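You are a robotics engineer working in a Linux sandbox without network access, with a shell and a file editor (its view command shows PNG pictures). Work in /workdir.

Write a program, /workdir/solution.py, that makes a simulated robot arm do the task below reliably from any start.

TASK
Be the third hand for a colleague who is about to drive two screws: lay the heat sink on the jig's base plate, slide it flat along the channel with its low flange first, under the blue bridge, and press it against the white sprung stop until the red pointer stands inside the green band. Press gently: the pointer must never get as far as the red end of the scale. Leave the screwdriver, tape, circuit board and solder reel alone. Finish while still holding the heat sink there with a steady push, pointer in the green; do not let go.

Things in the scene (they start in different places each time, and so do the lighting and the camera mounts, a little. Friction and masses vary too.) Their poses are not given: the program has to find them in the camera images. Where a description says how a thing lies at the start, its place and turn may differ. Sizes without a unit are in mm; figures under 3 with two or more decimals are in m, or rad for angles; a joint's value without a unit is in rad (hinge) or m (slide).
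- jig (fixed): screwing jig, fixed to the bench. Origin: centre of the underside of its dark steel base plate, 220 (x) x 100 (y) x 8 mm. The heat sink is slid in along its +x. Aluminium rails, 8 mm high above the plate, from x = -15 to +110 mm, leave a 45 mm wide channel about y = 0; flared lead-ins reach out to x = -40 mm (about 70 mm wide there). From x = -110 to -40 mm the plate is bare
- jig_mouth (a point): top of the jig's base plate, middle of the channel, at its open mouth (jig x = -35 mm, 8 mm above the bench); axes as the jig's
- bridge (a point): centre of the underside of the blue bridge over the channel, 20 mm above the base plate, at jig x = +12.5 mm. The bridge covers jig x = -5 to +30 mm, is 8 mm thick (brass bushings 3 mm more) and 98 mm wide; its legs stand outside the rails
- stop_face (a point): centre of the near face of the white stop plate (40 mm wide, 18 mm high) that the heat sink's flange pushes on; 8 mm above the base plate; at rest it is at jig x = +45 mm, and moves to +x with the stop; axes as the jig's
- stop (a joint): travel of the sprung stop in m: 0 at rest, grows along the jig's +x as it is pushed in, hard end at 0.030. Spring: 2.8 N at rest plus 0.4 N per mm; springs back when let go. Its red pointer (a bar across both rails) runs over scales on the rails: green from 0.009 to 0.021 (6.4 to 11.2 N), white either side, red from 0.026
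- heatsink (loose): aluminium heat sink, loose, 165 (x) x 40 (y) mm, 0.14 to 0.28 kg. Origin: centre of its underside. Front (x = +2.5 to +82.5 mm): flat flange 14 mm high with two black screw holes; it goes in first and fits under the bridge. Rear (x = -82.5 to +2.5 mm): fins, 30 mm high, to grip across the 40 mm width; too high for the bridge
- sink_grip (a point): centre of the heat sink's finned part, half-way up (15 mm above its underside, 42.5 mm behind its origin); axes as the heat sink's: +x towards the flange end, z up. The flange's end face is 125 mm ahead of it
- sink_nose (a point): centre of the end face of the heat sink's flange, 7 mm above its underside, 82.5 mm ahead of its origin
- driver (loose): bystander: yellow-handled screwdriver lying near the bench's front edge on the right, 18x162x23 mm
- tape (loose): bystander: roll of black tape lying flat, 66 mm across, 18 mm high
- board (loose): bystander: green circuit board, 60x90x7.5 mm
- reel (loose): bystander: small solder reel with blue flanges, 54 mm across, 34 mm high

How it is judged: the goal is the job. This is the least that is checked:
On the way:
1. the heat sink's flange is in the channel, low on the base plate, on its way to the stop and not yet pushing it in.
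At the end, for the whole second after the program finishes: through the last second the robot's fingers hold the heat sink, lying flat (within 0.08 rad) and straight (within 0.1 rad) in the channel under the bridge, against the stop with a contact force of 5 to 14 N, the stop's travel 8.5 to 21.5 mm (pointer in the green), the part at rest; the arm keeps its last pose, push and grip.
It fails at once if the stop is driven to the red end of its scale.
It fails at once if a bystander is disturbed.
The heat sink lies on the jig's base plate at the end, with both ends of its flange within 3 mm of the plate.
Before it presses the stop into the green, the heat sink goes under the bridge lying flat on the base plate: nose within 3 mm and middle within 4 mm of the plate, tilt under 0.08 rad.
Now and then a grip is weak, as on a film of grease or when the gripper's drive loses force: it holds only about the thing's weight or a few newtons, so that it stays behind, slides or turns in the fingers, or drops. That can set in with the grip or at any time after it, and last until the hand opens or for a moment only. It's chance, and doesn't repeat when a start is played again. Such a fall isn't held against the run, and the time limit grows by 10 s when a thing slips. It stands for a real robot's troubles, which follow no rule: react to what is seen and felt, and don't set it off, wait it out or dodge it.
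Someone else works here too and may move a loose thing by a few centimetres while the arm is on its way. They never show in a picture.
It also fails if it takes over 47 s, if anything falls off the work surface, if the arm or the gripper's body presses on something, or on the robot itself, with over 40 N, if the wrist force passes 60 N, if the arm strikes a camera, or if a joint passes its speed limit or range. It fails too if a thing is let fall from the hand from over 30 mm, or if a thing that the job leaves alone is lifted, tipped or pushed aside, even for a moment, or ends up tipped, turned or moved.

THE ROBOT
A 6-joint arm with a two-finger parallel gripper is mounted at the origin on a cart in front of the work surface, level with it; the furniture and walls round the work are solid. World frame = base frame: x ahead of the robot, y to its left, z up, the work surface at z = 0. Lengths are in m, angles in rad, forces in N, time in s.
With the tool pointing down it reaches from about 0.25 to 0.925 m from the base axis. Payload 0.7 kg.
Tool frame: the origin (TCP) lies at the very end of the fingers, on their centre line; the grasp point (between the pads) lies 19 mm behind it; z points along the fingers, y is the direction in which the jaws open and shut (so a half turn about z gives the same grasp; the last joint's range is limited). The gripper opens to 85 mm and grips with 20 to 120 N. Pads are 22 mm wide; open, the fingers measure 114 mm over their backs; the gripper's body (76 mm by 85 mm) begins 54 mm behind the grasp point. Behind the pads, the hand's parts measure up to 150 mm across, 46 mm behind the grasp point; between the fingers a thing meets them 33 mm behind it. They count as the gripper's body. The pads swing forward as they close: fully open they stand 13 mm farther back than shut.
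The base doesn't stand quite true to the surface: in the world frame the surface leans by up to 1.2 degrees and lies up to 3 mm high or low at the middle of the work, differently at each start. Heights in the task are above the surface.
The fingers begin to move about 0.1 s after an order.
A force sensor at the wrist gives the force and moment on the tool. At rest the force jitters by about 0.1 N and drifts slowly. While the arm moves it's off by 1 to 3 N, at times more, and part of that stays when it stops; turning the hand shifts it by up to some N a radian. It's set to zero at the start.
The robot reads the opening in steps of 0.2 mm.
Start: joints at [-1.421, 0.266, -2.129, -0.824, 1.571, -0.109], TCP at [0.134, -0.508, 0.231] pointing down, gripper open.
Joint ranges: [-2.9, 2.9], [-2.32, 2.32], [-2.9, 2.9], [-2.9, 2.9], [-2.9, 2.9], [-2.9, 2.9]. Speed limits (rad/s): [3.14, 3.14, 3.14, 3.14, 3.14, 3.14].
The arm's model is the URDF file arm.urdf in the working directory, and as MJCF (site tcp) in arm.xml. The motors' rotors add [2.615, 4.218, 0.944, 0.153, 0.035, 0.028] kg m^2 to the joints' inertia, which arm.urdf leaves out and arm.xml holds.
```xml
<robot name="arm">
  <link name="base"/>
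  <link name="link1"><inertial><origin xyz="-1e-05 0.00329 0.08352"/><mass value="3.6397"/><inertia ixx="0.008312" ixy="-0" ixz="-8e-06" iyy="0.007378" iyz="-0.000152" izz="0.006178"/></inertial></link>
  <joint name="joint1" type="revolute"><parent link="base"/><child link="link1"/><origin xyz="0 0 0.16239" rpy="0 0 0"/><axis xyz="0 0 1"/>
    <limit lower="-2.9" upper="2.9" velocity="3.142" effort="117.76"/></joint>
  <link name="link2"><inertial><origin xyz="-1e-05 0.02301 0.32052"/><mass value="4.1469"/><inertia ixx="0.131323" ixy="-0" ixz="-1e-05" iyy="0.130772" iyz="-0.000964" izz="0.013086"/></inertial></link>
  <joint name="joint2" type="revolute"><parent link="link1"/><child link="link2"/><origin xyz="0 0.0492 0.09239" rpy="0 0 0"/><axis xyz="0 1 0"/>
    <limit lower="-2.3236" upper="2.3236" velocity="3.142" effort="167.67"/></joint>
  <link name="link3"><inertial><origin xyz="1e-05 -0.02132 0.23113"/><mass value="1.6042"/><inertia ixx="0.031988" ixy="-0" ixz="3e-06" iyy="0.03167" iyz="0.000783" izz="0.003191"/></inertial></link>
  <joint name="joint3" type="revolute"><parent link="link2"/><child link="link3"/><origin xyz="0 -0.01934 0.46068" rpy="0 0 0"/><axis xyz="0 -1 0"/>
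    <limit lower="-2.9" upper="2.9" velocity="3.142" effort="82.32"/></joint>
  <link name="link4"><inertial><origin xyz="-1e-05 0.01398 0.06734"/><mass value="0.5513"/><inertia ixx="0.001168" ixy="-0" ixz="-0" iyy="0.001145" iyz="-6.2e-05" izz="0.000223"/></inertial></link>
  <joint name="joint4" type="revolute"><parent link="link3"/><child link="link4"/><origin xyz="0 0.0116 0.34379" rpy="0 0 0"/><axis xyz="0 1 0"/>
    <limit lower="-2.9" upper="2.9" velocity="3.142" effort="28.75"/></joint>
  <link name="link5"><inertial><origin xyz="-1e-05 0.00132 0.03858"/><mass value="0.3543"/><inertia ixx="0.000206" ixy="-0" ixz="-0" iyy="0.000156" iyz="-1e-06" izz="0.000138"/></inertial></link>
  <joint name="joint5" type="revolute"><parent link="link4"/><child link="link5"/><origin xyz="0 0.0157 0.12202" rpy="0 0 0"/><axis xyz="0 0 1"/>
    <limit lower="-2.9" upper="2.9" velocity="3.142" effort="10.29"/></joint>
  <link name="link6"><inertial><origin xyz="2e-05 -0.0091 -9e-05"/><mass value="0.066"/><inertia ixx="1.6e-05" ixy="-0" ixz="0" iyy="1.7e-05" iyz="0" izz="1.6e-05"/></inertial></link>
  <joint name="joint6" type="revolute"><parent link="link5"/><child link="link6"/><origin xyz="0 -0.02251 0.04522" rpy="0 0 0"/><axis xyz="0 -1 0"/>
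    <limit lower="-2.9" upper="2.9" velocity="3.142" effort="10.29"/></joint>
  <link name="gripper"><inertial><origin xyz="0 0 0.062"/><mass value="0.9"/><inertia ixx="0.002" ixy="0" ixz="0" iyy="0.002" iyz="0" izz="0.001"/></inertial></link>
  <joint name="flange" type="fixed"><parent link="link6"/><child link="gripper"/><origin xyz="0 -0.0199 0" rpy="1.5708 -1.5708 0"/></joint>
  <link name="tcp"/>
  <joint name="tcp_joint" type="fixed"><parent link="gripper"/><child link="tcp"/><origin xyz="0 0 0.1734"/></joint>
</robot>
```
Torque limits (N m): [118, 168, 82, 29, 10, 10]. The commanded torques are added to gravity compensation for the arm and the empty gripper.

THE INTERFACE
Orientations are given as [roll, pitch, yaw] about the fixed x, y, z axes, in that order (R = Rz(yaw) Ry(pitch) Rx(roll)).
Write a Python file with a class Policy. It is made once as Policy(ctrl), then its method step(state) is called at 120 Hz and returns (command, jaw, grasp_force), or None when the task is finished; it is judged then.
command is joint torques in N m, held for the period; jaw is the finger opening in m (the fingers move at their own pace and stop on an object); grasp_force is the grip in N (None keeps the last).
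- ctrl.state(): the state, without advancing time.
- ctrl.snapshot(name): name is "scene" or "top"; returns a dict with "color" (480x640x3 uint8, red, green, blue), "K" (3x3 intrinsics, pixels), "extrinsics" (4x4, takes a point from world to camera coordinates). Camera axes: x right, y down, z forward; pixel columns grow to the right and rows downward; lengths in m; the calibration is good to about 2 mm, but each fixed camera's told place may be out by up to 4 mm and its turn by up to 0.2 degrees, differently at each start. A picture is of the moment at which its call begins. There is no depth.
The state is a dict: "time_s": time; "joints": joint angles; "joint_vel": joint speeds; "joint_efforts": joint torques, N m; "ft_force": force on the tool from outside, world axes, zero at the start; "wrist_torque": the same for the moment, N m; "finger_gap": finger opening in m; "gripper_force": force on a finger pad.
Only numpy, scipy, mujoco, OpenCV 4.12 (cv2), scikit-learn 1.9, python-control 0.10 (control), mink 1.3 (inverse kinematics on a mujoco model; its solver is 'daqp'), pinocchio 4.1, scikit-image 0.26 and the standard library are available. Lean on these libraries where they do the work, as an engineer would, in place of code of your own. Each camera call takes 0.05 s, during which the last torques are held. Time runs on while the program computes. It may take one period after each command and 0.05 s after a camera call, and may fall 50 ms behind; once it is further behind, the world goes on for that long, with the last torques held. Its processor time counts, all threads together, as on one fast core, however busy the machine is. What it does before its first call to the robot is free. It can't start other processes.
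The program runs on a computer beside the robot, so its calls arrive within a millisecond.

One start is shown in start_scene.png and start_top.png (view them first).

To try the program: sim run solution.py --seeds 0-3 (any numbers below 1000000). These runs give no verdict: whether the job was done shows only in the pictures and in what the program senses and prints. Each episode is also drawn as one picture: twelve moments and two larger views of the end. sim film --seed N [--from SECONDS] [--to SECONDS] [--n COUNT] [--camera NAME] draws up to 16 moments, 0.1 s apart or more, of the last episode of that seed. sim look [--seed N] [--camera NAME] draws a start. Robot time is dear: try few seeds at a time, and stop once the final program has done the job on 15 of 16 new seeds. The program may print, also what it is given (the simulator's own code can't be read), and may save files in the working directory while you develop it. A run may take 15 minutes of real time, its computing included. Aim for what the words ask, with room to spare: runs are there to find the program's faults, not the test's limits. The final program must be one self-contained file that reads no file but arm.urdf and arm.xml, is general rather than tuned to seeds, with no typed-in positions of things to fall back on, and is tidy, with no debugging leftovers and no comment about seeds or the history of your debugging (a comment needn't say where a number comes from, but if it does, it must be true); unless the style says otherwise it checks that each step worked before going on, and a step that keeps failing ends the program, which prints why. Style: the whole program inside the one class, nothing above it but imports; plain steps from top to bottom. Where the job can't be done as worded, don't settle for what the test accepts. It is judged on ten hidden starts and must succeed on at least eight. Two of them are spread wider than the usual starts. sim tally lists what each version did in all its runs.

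View /workdir/start_scene.png

View /workdir/start_top.png

```bash
cd /workdir; ls -la; cat arm.xml; sim --help; sim run --help; sim look --help; nproc
```

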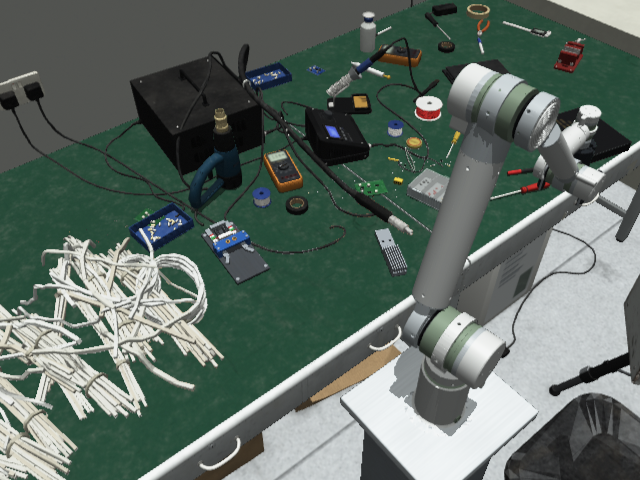

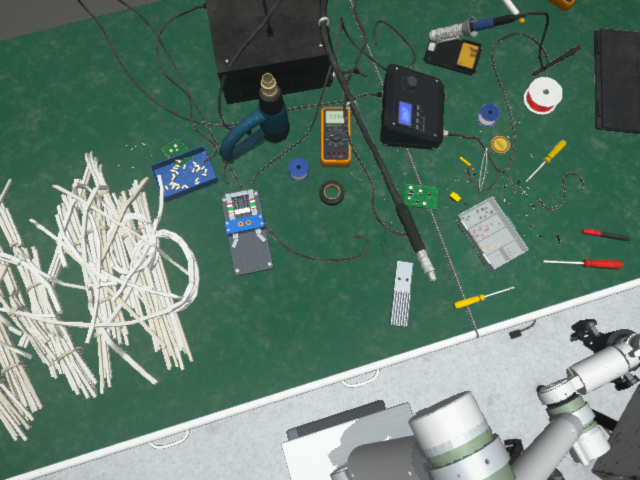

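```text
total 908
drwxr-xr-x  3 agent agent   4096 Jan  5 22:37 .
drwxr-xr-x 23 root  root    4096 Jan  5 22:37 ..
-rw-r--r--  1 agent agent   3029 Jan  1  1970 arm.urdf
-rw-r--r--  1 agent agent   2070 Jan  1  1970 arm.xml
drwxr-xr-x  2 agent agent   4096 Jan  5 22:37 pics
-rw-r--r--  1 agent agent 455785 Jan  1  1970 start_scene.png
-rw-r--r--  1 agent agent 450259 Jan  1  1970 start_top.png
<mujoco model="arm">
  <compiler angle="radian" eulerseq="XYZ"/>
  <worldbody>
    <body name="link1" pos="0 0 0.16239" euler="0 0 0">
      <joint name="joint1" axis="0 0 1" range="-2.9 2.9" armature="2.61"/>
      <inertial pos="-1e-05 0.00329 0.08352" mass="3.6397" fullinertia="0.008312 0.007378 0.006178 -0 -8e-06 -0.000152"/>
      <body name="link2" pos="0 0.0492 0.09239" euler="0 0 0">
        <joint name="joint2" axis="0 1 0" range="-2.3236 2.3236" armature="4.22"/>
        <inertial pos="-1e-05 0.02301 0.32052" mass="4.1469" fullinertia="0.131323 0.130772 0.013086 -0 -1e-05 -0.000964"/>
        <body name="link3" pos="0 -0.01934 0.46068" euler="0 0 0">
          <joint name="joint3" axis="0 -1 0" range="-2.9 2.9" armature="0.944"/>
          <inertial pos="1e-05 -0.02132 0.23113" mass="1.6042" fullinertia="0.031988 0.03167 0.003191 -0 3e-06 0.000783"/>
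          <body name="link4" pos="0 0.0116 0.34379" euler="0 0 0">
            <joint name="joint4" axis="0 1 0" range="-2.9 2.9" armature="0.153"/>
            <inertial pos="-1e-05 0.01398 0.06734" mass="0.5513" fullinertia="0.001168 0.001145 0.000223 -0 -0 -6.2e-05"/>
            <body name="link5" pos="0 0.0157 0.12202" euler="0 0 0">
              <joint name="joint5" axis="0 0 1" range="-2.9 2.9" armature="0.0351"/>
              <inertial pos="-1e-05 0.00132 0.03858" mass="0.3543" fullinertia="0.000206 0.000156 0.000138 -0 -0 -1e-06"/>
              <body name="link6" pos="0 -0.02251 0.04522" euler="0 0 0">
                <joint name="joint6" axis="0 -1 0" range="-2.9 2.9" armature="0.0277"/>
                <inertial pos="2e-05 -0.0091 -9e-05" mass="0.066" fullinertia="1.6e-05 1.7e-05 1.6e-05 -0 0 0"/>
                <body name="gripper" pos="0 -0.0199 0" euler="1.5708 -1.5708 0">
                  <inertial pos="0 0 0.062" mass="0.9" diaginertia="0.002 0.002 0.001"/>
                  <site name="tcp" pos="0 0 0.1734"/>
                </body>
              </body>
            </body>
          </body>
        </body>
      </body>
    </body>
  </worldbody>
</mujoco>usage: sim [-h] {run,look,film,tally} ...

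positional arguments:
  {run,look,film,tally}

options:
  -h, --help            show this help message and exit
usage: sim run [-h] [--seeds SEEDS] [--film] program

positional arguments:
  program

options:
  -h, --help     show this help message and exit
  --seeds SEEDS
  --film
usage: sim look [-h] [--seed SEED] [--camera CAMERA]

options:
  -h, --help       show this help message and exit
  --seed SEED
  --camera CAMERA
4
```

```bash
cd /workdir; sim look --seed 1; sim look --seed 2 --camera top; ls pics; sim tally; python -c "
import cv2,glob
for f in glob.glob('pics/*'): print(f,cv2.imread(f).shape)
a=cv2.imread('start_top.png');b=cv2.imread('start_scene.png')
import numpy as np
r=lambda i:cv2.resize(i,None,fx=5,fy=5,interpolation=cv2.INTER_NEAREST)
cv2.imwrite('z.png',np.vstack([np.hstack([r(a[180:290,190:310]),r(a[240:350,340:460])]),np.hstack([r(b[195:305,175:295]),r(b[195:305,330:450])])]))"
```

View /workdir/z.png

```text
picture: /workdir/pics/look_1.png
picture: /workdir/pics/look_2.png
look_1.png
look_2.png
no runs yet
pics/look_1.png (480, 640, 3)
pics/look_2.png (480, 640, 3)
```

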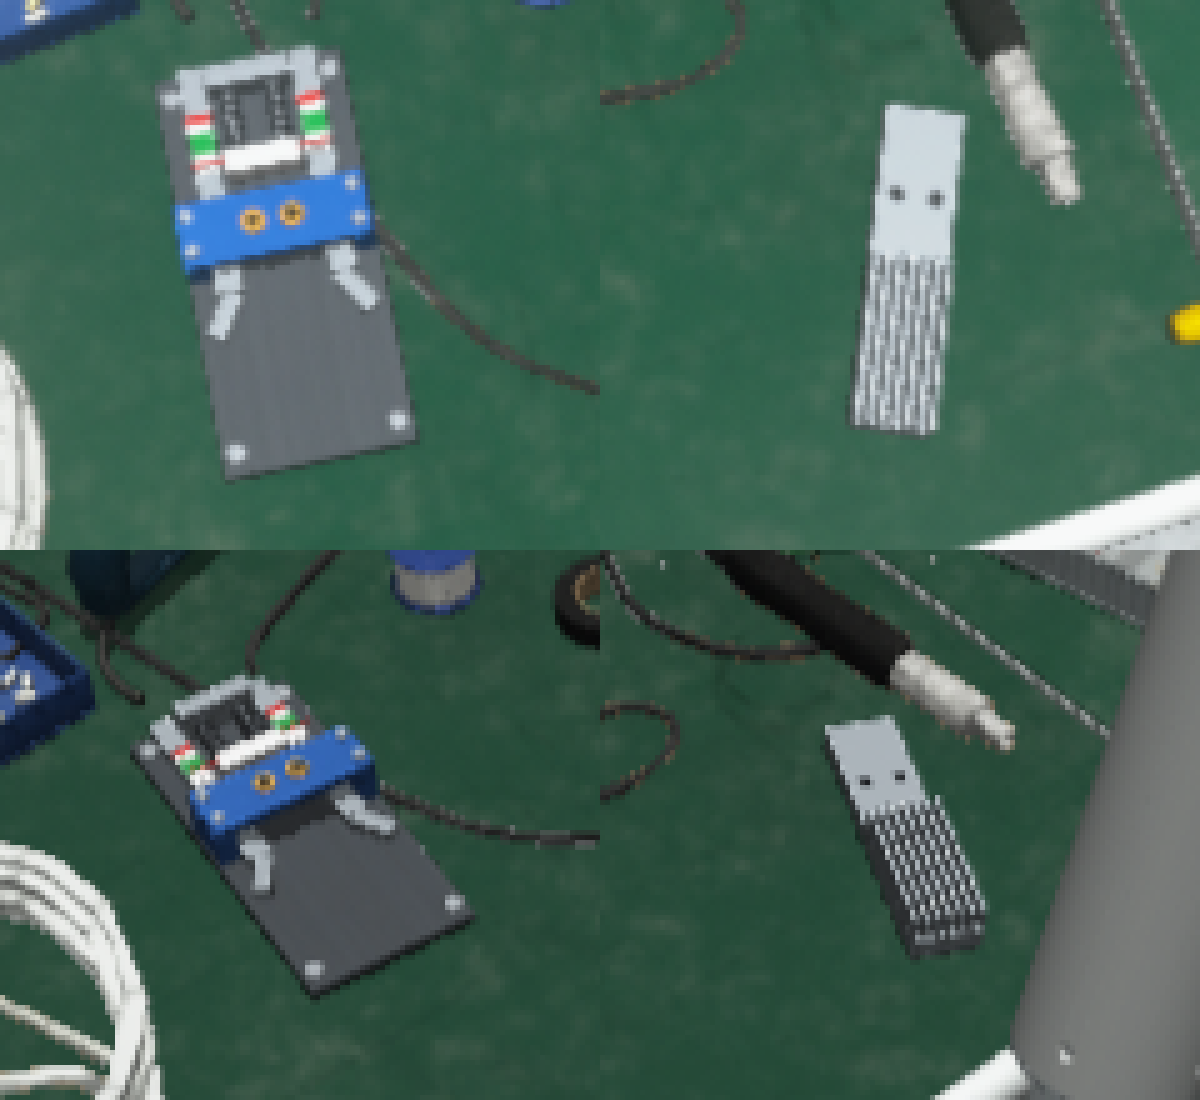

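```bash
cd /workdir; mkdir -p data looks; for s in $(seq 0 15); do sim look --seed $s --camera top >/dev/null; cp pics/look_$s.png looks/top_$s.png; done
python -c "
import cv2,numpy as np
I=[cv2.imread(f'looks/top_{s}.png')[110:400,130:560] for s in range(16)]
cv2.imwrite('z.png',np.vstack([np.hstack(I[i*4:i*4+4]) for i in range(4)]))"
cat > cap.py <<'E'
import numpy as np, time, pickle
class Policy:
    def __init__(s, ctrl):
        s.c=ctrl
    def step(s, st):
        d={n:s.c.snapshot(n) for n in ('top','scene')}
        pickle.dump(d,open('/workdir/data/cap_%d.pkl'%(time.time()*1000),'wb'))
        np.set_printoptions(precision=4,suppress=True)
        for n in d:
            E=np.array(d[n]['extrinsics']); print(n,np.array(d[n]['K']).ravel(),-E[:3,:3].T@E[:3,3],E[2,:3])
        print(st)
        return None
E
time sim run cap.py --seeds 0-5; ls data
```

View /workdir/z.png

```text
seed 0: ran (1.4 s)
  peaks (forces smoothed over 0.04 s; joint_speed as a share of its limit): {'wrist_N': 0.02, 'joint_speed': 0.0}
  printed:
    top [586.2021   0.     321.6274   0.     586.2021 243.4514   0.       0.
       1.    ] [0.1877 0.0683 1.4377] [ 0.2617 -0.0845 -0.9615]
    scene [622.8836   0.     312.5908   0.     622.8836 238.8785   0.       0.
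       1.    ] [-0.4152  0.6154  1.2347] [ 0.5667 -0.4177 -0.7102]
    {'time_s': 0.0, 'joints': array([-1.4211,  0.2662, -2.129 , -0.8231,  1.5708, -0.1091]), 'joint_vel': array([ 0.0005, -0.0003, -0.0009, -0.0004, -0.0008, -0.    ]), 'joint_efforts': array([ -0.0549, -16.5082,   9.2501,  -2.534 ,  -0.0021,   0.0031]), 'ft_force': array([0., 0., 0.]), 'wrist_torque': array([-0.    , -0.0007,  0.0004]), 'gripper_force': 0.0, 'finger_gap': 0.085428}
seed 1: ran (1.4 s)
  peaks (forces smoothed over 0.04 s; joint_speed as a share of its limit): {'wrist_N': 0.04, 'joint_speed': 0.0}
  printed:
    top [586.2021   0.     321.6274   0.     586.2021 243.4514   0.       0.
       1.    ] [0.2132 0.0744 1.436 ] [ 0.2243 -0.1019 -0.9692]
    scene [622.8836   0.     312.5908   0.     622.8836 238.8785   0.       0.
       1.    ] [-0.3799  0.6483  1.2433] [ 0.567  -0.4146 -0.7118]
    {'time_s': 0.0, 'joints': array([-1.4211,  0.2662, -2.1291, -0.8231,  1.5708, -0.1091]), 'joint_vel': array([-0.0002,  0.0002, -0.0008, -0.    ,  0.001 ,  0.0008]), 'joint_efforts': array([  0.288 , -16.7068,   9.1749,  -2.525 ,   0.0221,   0.0074]), 'ft_force': array([0., 0., 0.]), 'wrist_torque': array([0.0079, 0.0052, 0.003 ]), 'gripper_force': 0.0, 'finger_gap': 0.085428}
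seed 2: ran (1.4 s)
  peaks (forces smoothed over 0.04 s; joint_speed as a share of its limit): {'wrist_N': 0.03, 'joint_speed': 0.0}
  printed:
    top [586.2021   0.     321.6274   0.     586.2021 243.4514   0.       0.
       1.    ] [0.1688 0.0461 1.4568] [ 0.2595 -0.0765 -0.9627]
    scene [622.8836   0.     312.5908   0.     622.8836 238.8785   0.       0.
       1.    ] [-0.424   0.61    1.2401] [ 0.5749 -0.4088 -0.7088]
    {'time_s': 0.0, 'joints': array([-1.4211,  0.2662, -2.1291, -0.8231,  1.5708, -0.1091]), 'joint_vel': array([-0.0003, -0.0004,  0.0006,  0.0003,  0.0005, -0.0007]), 'joint_efforts': array([ -0.1357, -16.4834,   9.266 ,  -2.5358,  -0.005 ,  -0.0059]), 'ft_force': array([0., 0., 0.]), 'wrist_torque': array([-0.0001,  0.0011,  0.0009]), 'gripper_force': 0.0, 'finger_gap': 0.085428}
seed 3: ran (1.4 s)
  peaks (forces smoothed over 0.04 s; joint_speed as a share of its limit): {'wrist_N': 0.02, 'joint_speed': 0.0}
  printed:
    top [586.2021   0.     321.6274   0.     586.2021 243.4514   0.       0.
       1.    ] [0.1607 0.0574 1.4432] [ 0.2658 -0.0842 -0.9603]
    scene [622.8836   0.     312.5908   0.     622.8836 238.8785   0.       0.
       1.    ] [-0.4352  0.6314  1.2209] [ 0.5893 -0.4118 -0.6951]
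    {'time_s': 0.0, 'joints': array([-1.4211,  0.2662, -2.1291, -0.8231,  1.5708, -0.1091]), 'joint_vel': array([-0.0004,  0.0005,  0.0001,  0.0005, -0.0002, -0.0005]), 'joint_efforts': array([ -0.3494, -16.6965,   9.1818,  -2.5187,  -0.0141,  -0.0013]), 'ft_force': array([0., 0., 0.]), 'wrist_torque': array([-0.0062,  0.001 ,  0.0047]), 'gripper_force': 0.0, 'finger_gap': 0.085428}
seed 4: ran (1.4 s)
  peaks (forces smoothed over 0.04 s; joint_speed as a share of its limit): {'wrist_N': 0.02, 'joint_speed': 0.0}
  printed:
    top [586.2021   0.     321.6274   0.     586.2021 243.4514   0.       0.
       1.    ] [0.208  0.0764 1.4346] [ 0.2515 -0.1051 -0.9621]
    scene [622.8836   0.     312.5908   0.     622.8836 238.8785   0.       0.
       1.    ] [-0.3893  0.6543  1.26  ] [ 0.5585 -0.4242 -0.7129]
    {'time_s': 0.0, 'joints': array([-1.4211,  0.2662, -2.1291, -0.8231,  1.5708, -0.1091]), 'joint_vel': array([-0.0001,  0.0002, -0.0003, -0.0004, -0.0004,  0.0002]), 'joint_efforts': array([  0.2237, -16.7829,   9.145 ,  -2.5207,   0.0029,  -0.0046]), 'ft_force': array([0., 0., 0.]), 'wrist_torque': array([ 0.0011, -0.0021,  0.0096]), 'gripper_force': 0.0, 'finger_gap': 0.085428}
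seed 5: ran (1.4 s)
  peaks (forces smoothed over 0.04 s; joint_speed as a share of its limit): {'wrist_N': 0.02, 'joint_speed': 0.0}
  printed:
    top [586.2021   0.     321.6274   0.     586.2021 243.4514   0.       0.
       1.    ] [0.1655 0.0468 1.4588] [ 0.2669 -0.0799 -0.9604]
    scene [622.8836   0.     312.5908   0.     622.8836 238.8785   0.       0.
       1.    ] [-0.4092  0.6344  1.2378] [ 0.5878 -0.4113 -0.6966]
    {'time_s': 0.0, 'joints': array([-1.4211,  0.2662, -2.1291, -0.8231,  1.5708, -0.1091]), 'joint_vel': array([ 0.0002,  0.001 , -0.0005, -0.0008,  0.0003, -0.    ]), 'joint_efforts': array([ -0.096 , -16.4286,   9.2865,  -2.5314,  -0.0116,   0.0036]), 'ft_force': array([0., 0., 0.]), 'wrist_torque': array([-0.0092, -0.0033, -0.0008]), 'gripper_force': 0.0, 'finger_gap': 0.085428}
6 run
cap_1799213775492.pkl
cap_1799213775526.pkl
cap_1799213775614.pkl
cap_1799213775819.pkl
cap_1799213779700.pkl
cap_1799213779703.pkl
cp: cannot stat 'pics/look_0.png': No such file or directory
[ WARN:0@0.025] global loadsave.cpp:275 findDecoder imread_('looks/top_0.png'): can't open/read file: check file path/integrity
Traceback (most recent call last):
  File "<string>", line 3, in <module>
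    I=[cv2.imread(f'looks/top_{s}.png')[110:400,130:560] for s in range(16)]
       ~~~~~~~~~~~~~~~~~~~~~~~~~~~~~~~~^^^^^^^^^^^^^^^^^
TypeError: 'NoneType' object is not subscriptable

real	0m9.076s
user	0m0.049s
sys	0m0.005s
```

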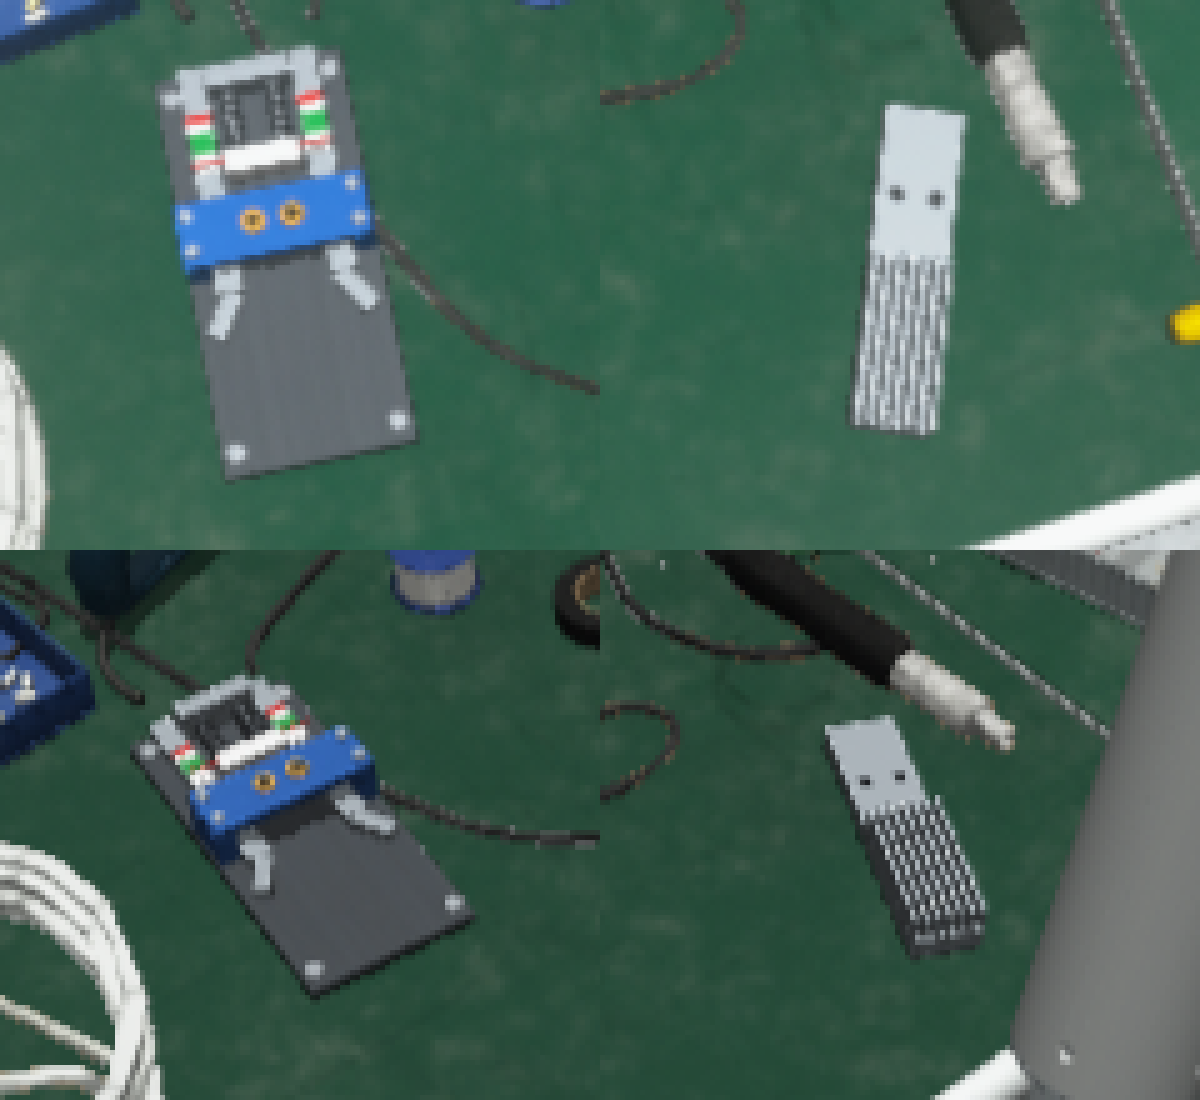

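```bash
cd /workdir; ls looks pics; sim look --seed 16 --camera top; cp pics/look_16.png looks/top_16.png
python -c "
import cv2,numpy as np
I=[cv2.imread(f'looks/top_{s}.png')[110:400,150:530] for s in range(1,17)]
cv2.imwrite('m.jpg',np.vstack([np.hstack(I[i*4:i*4+4]) for i in range(4)]))"
```

View /workdir/m.jpg

```text
looks:
top_1.png
top_10.png
top_11.png
top_12.png
top_13.png
top_14.png
top_15.png
top_2.png
top_3.png
top_4.png
top_5.png
top_6.png
top_7.png
top_8.png
top_9.png

pics:
look_1.png
look_10.png
look_11.png
look_12.png
look_13.png
look_14.png
look_15.png
look_16.png
look_17.png
look_18.png
look_2.png
look_3.png
look_4.png
look_5.png
look_6.png
look_7.png
look_8.png
look_9.png
picture: /workdir/pics/look_19.png
```

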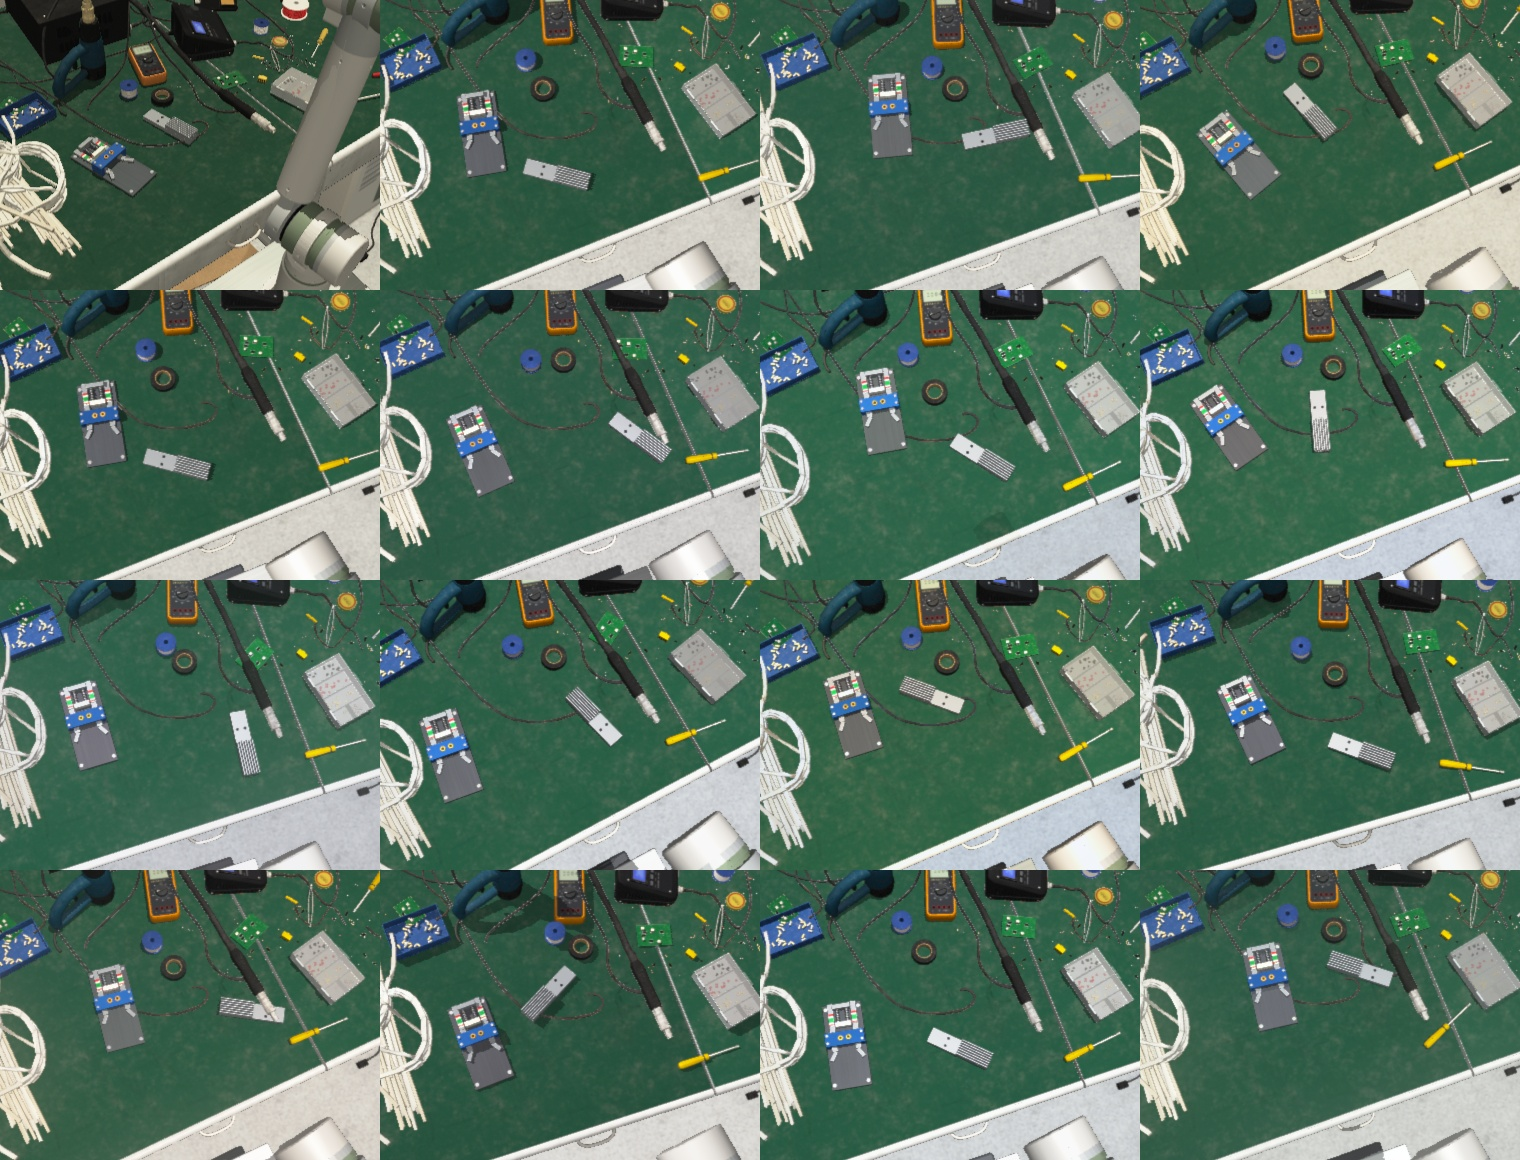

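```bash
cd /workdir; sim run cap.py --seeds 10-11 | grep -E "seed|top"; cat > util.py <<'E'
import numpy as np, cv2, pickle, glob
def load(p='data/cap_*.pkl'): return [pickle.load(open(f,'rb')) for f in sorted(glob.glob(p))]
def P(s): return np.array(s['K'])@np.array(s['extrinsics'])[:3]
def cam(s):
    E=np.array(s['extrinsics']); return -E[:3,:3].T@E[:3,3]
def rect(s,z,x0=.95,y0=.6,res=.0015,w=760,h=520):
    A=np.array([[0,-res,x0],[-res,0,y0],[0,0,z],[0,0,1]])
    return cv2.warpPerspective(s['color'],P(s)@A,(w,h),flags=cv2.INTER_CUBIC|cv2.WARP_INVERSE_MAP)[...,::-1]
E
python -c "
from util import *
D=load()
for d in D: print(cam(d['top']))
cv2.imwrite('m.jpg',np.vstack([np.hstack([rect(d[n],0) for n in ('top','scene')]) for d in D[-2:]]))"
```

View /workdir/m.jpg

```text
seed 10: ran (1.4 s)
    top [586.2021   0.     321.6274   0.     586.2021 243.4514   0.       0.
seed 11: ran (1.4 s)
    top [586.2021   0.     321.6274   0.     586.2021 243.4514   0.       0.
[0.16881181 0.04605394 1.45684497]
[0.21315607 0.07440913 1.43600259]
[0.16067506 0.05738342 1.44323254]
[0.1876687  0.06829007 1.43773546]
[0.2080112  0.0763849  1.43455581]
[0.1655365  0.0468257  1.45879796]
[0.15591732 0.07978608 1.42084095]
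[0.19736033 0.05824752 1.46792039]
```

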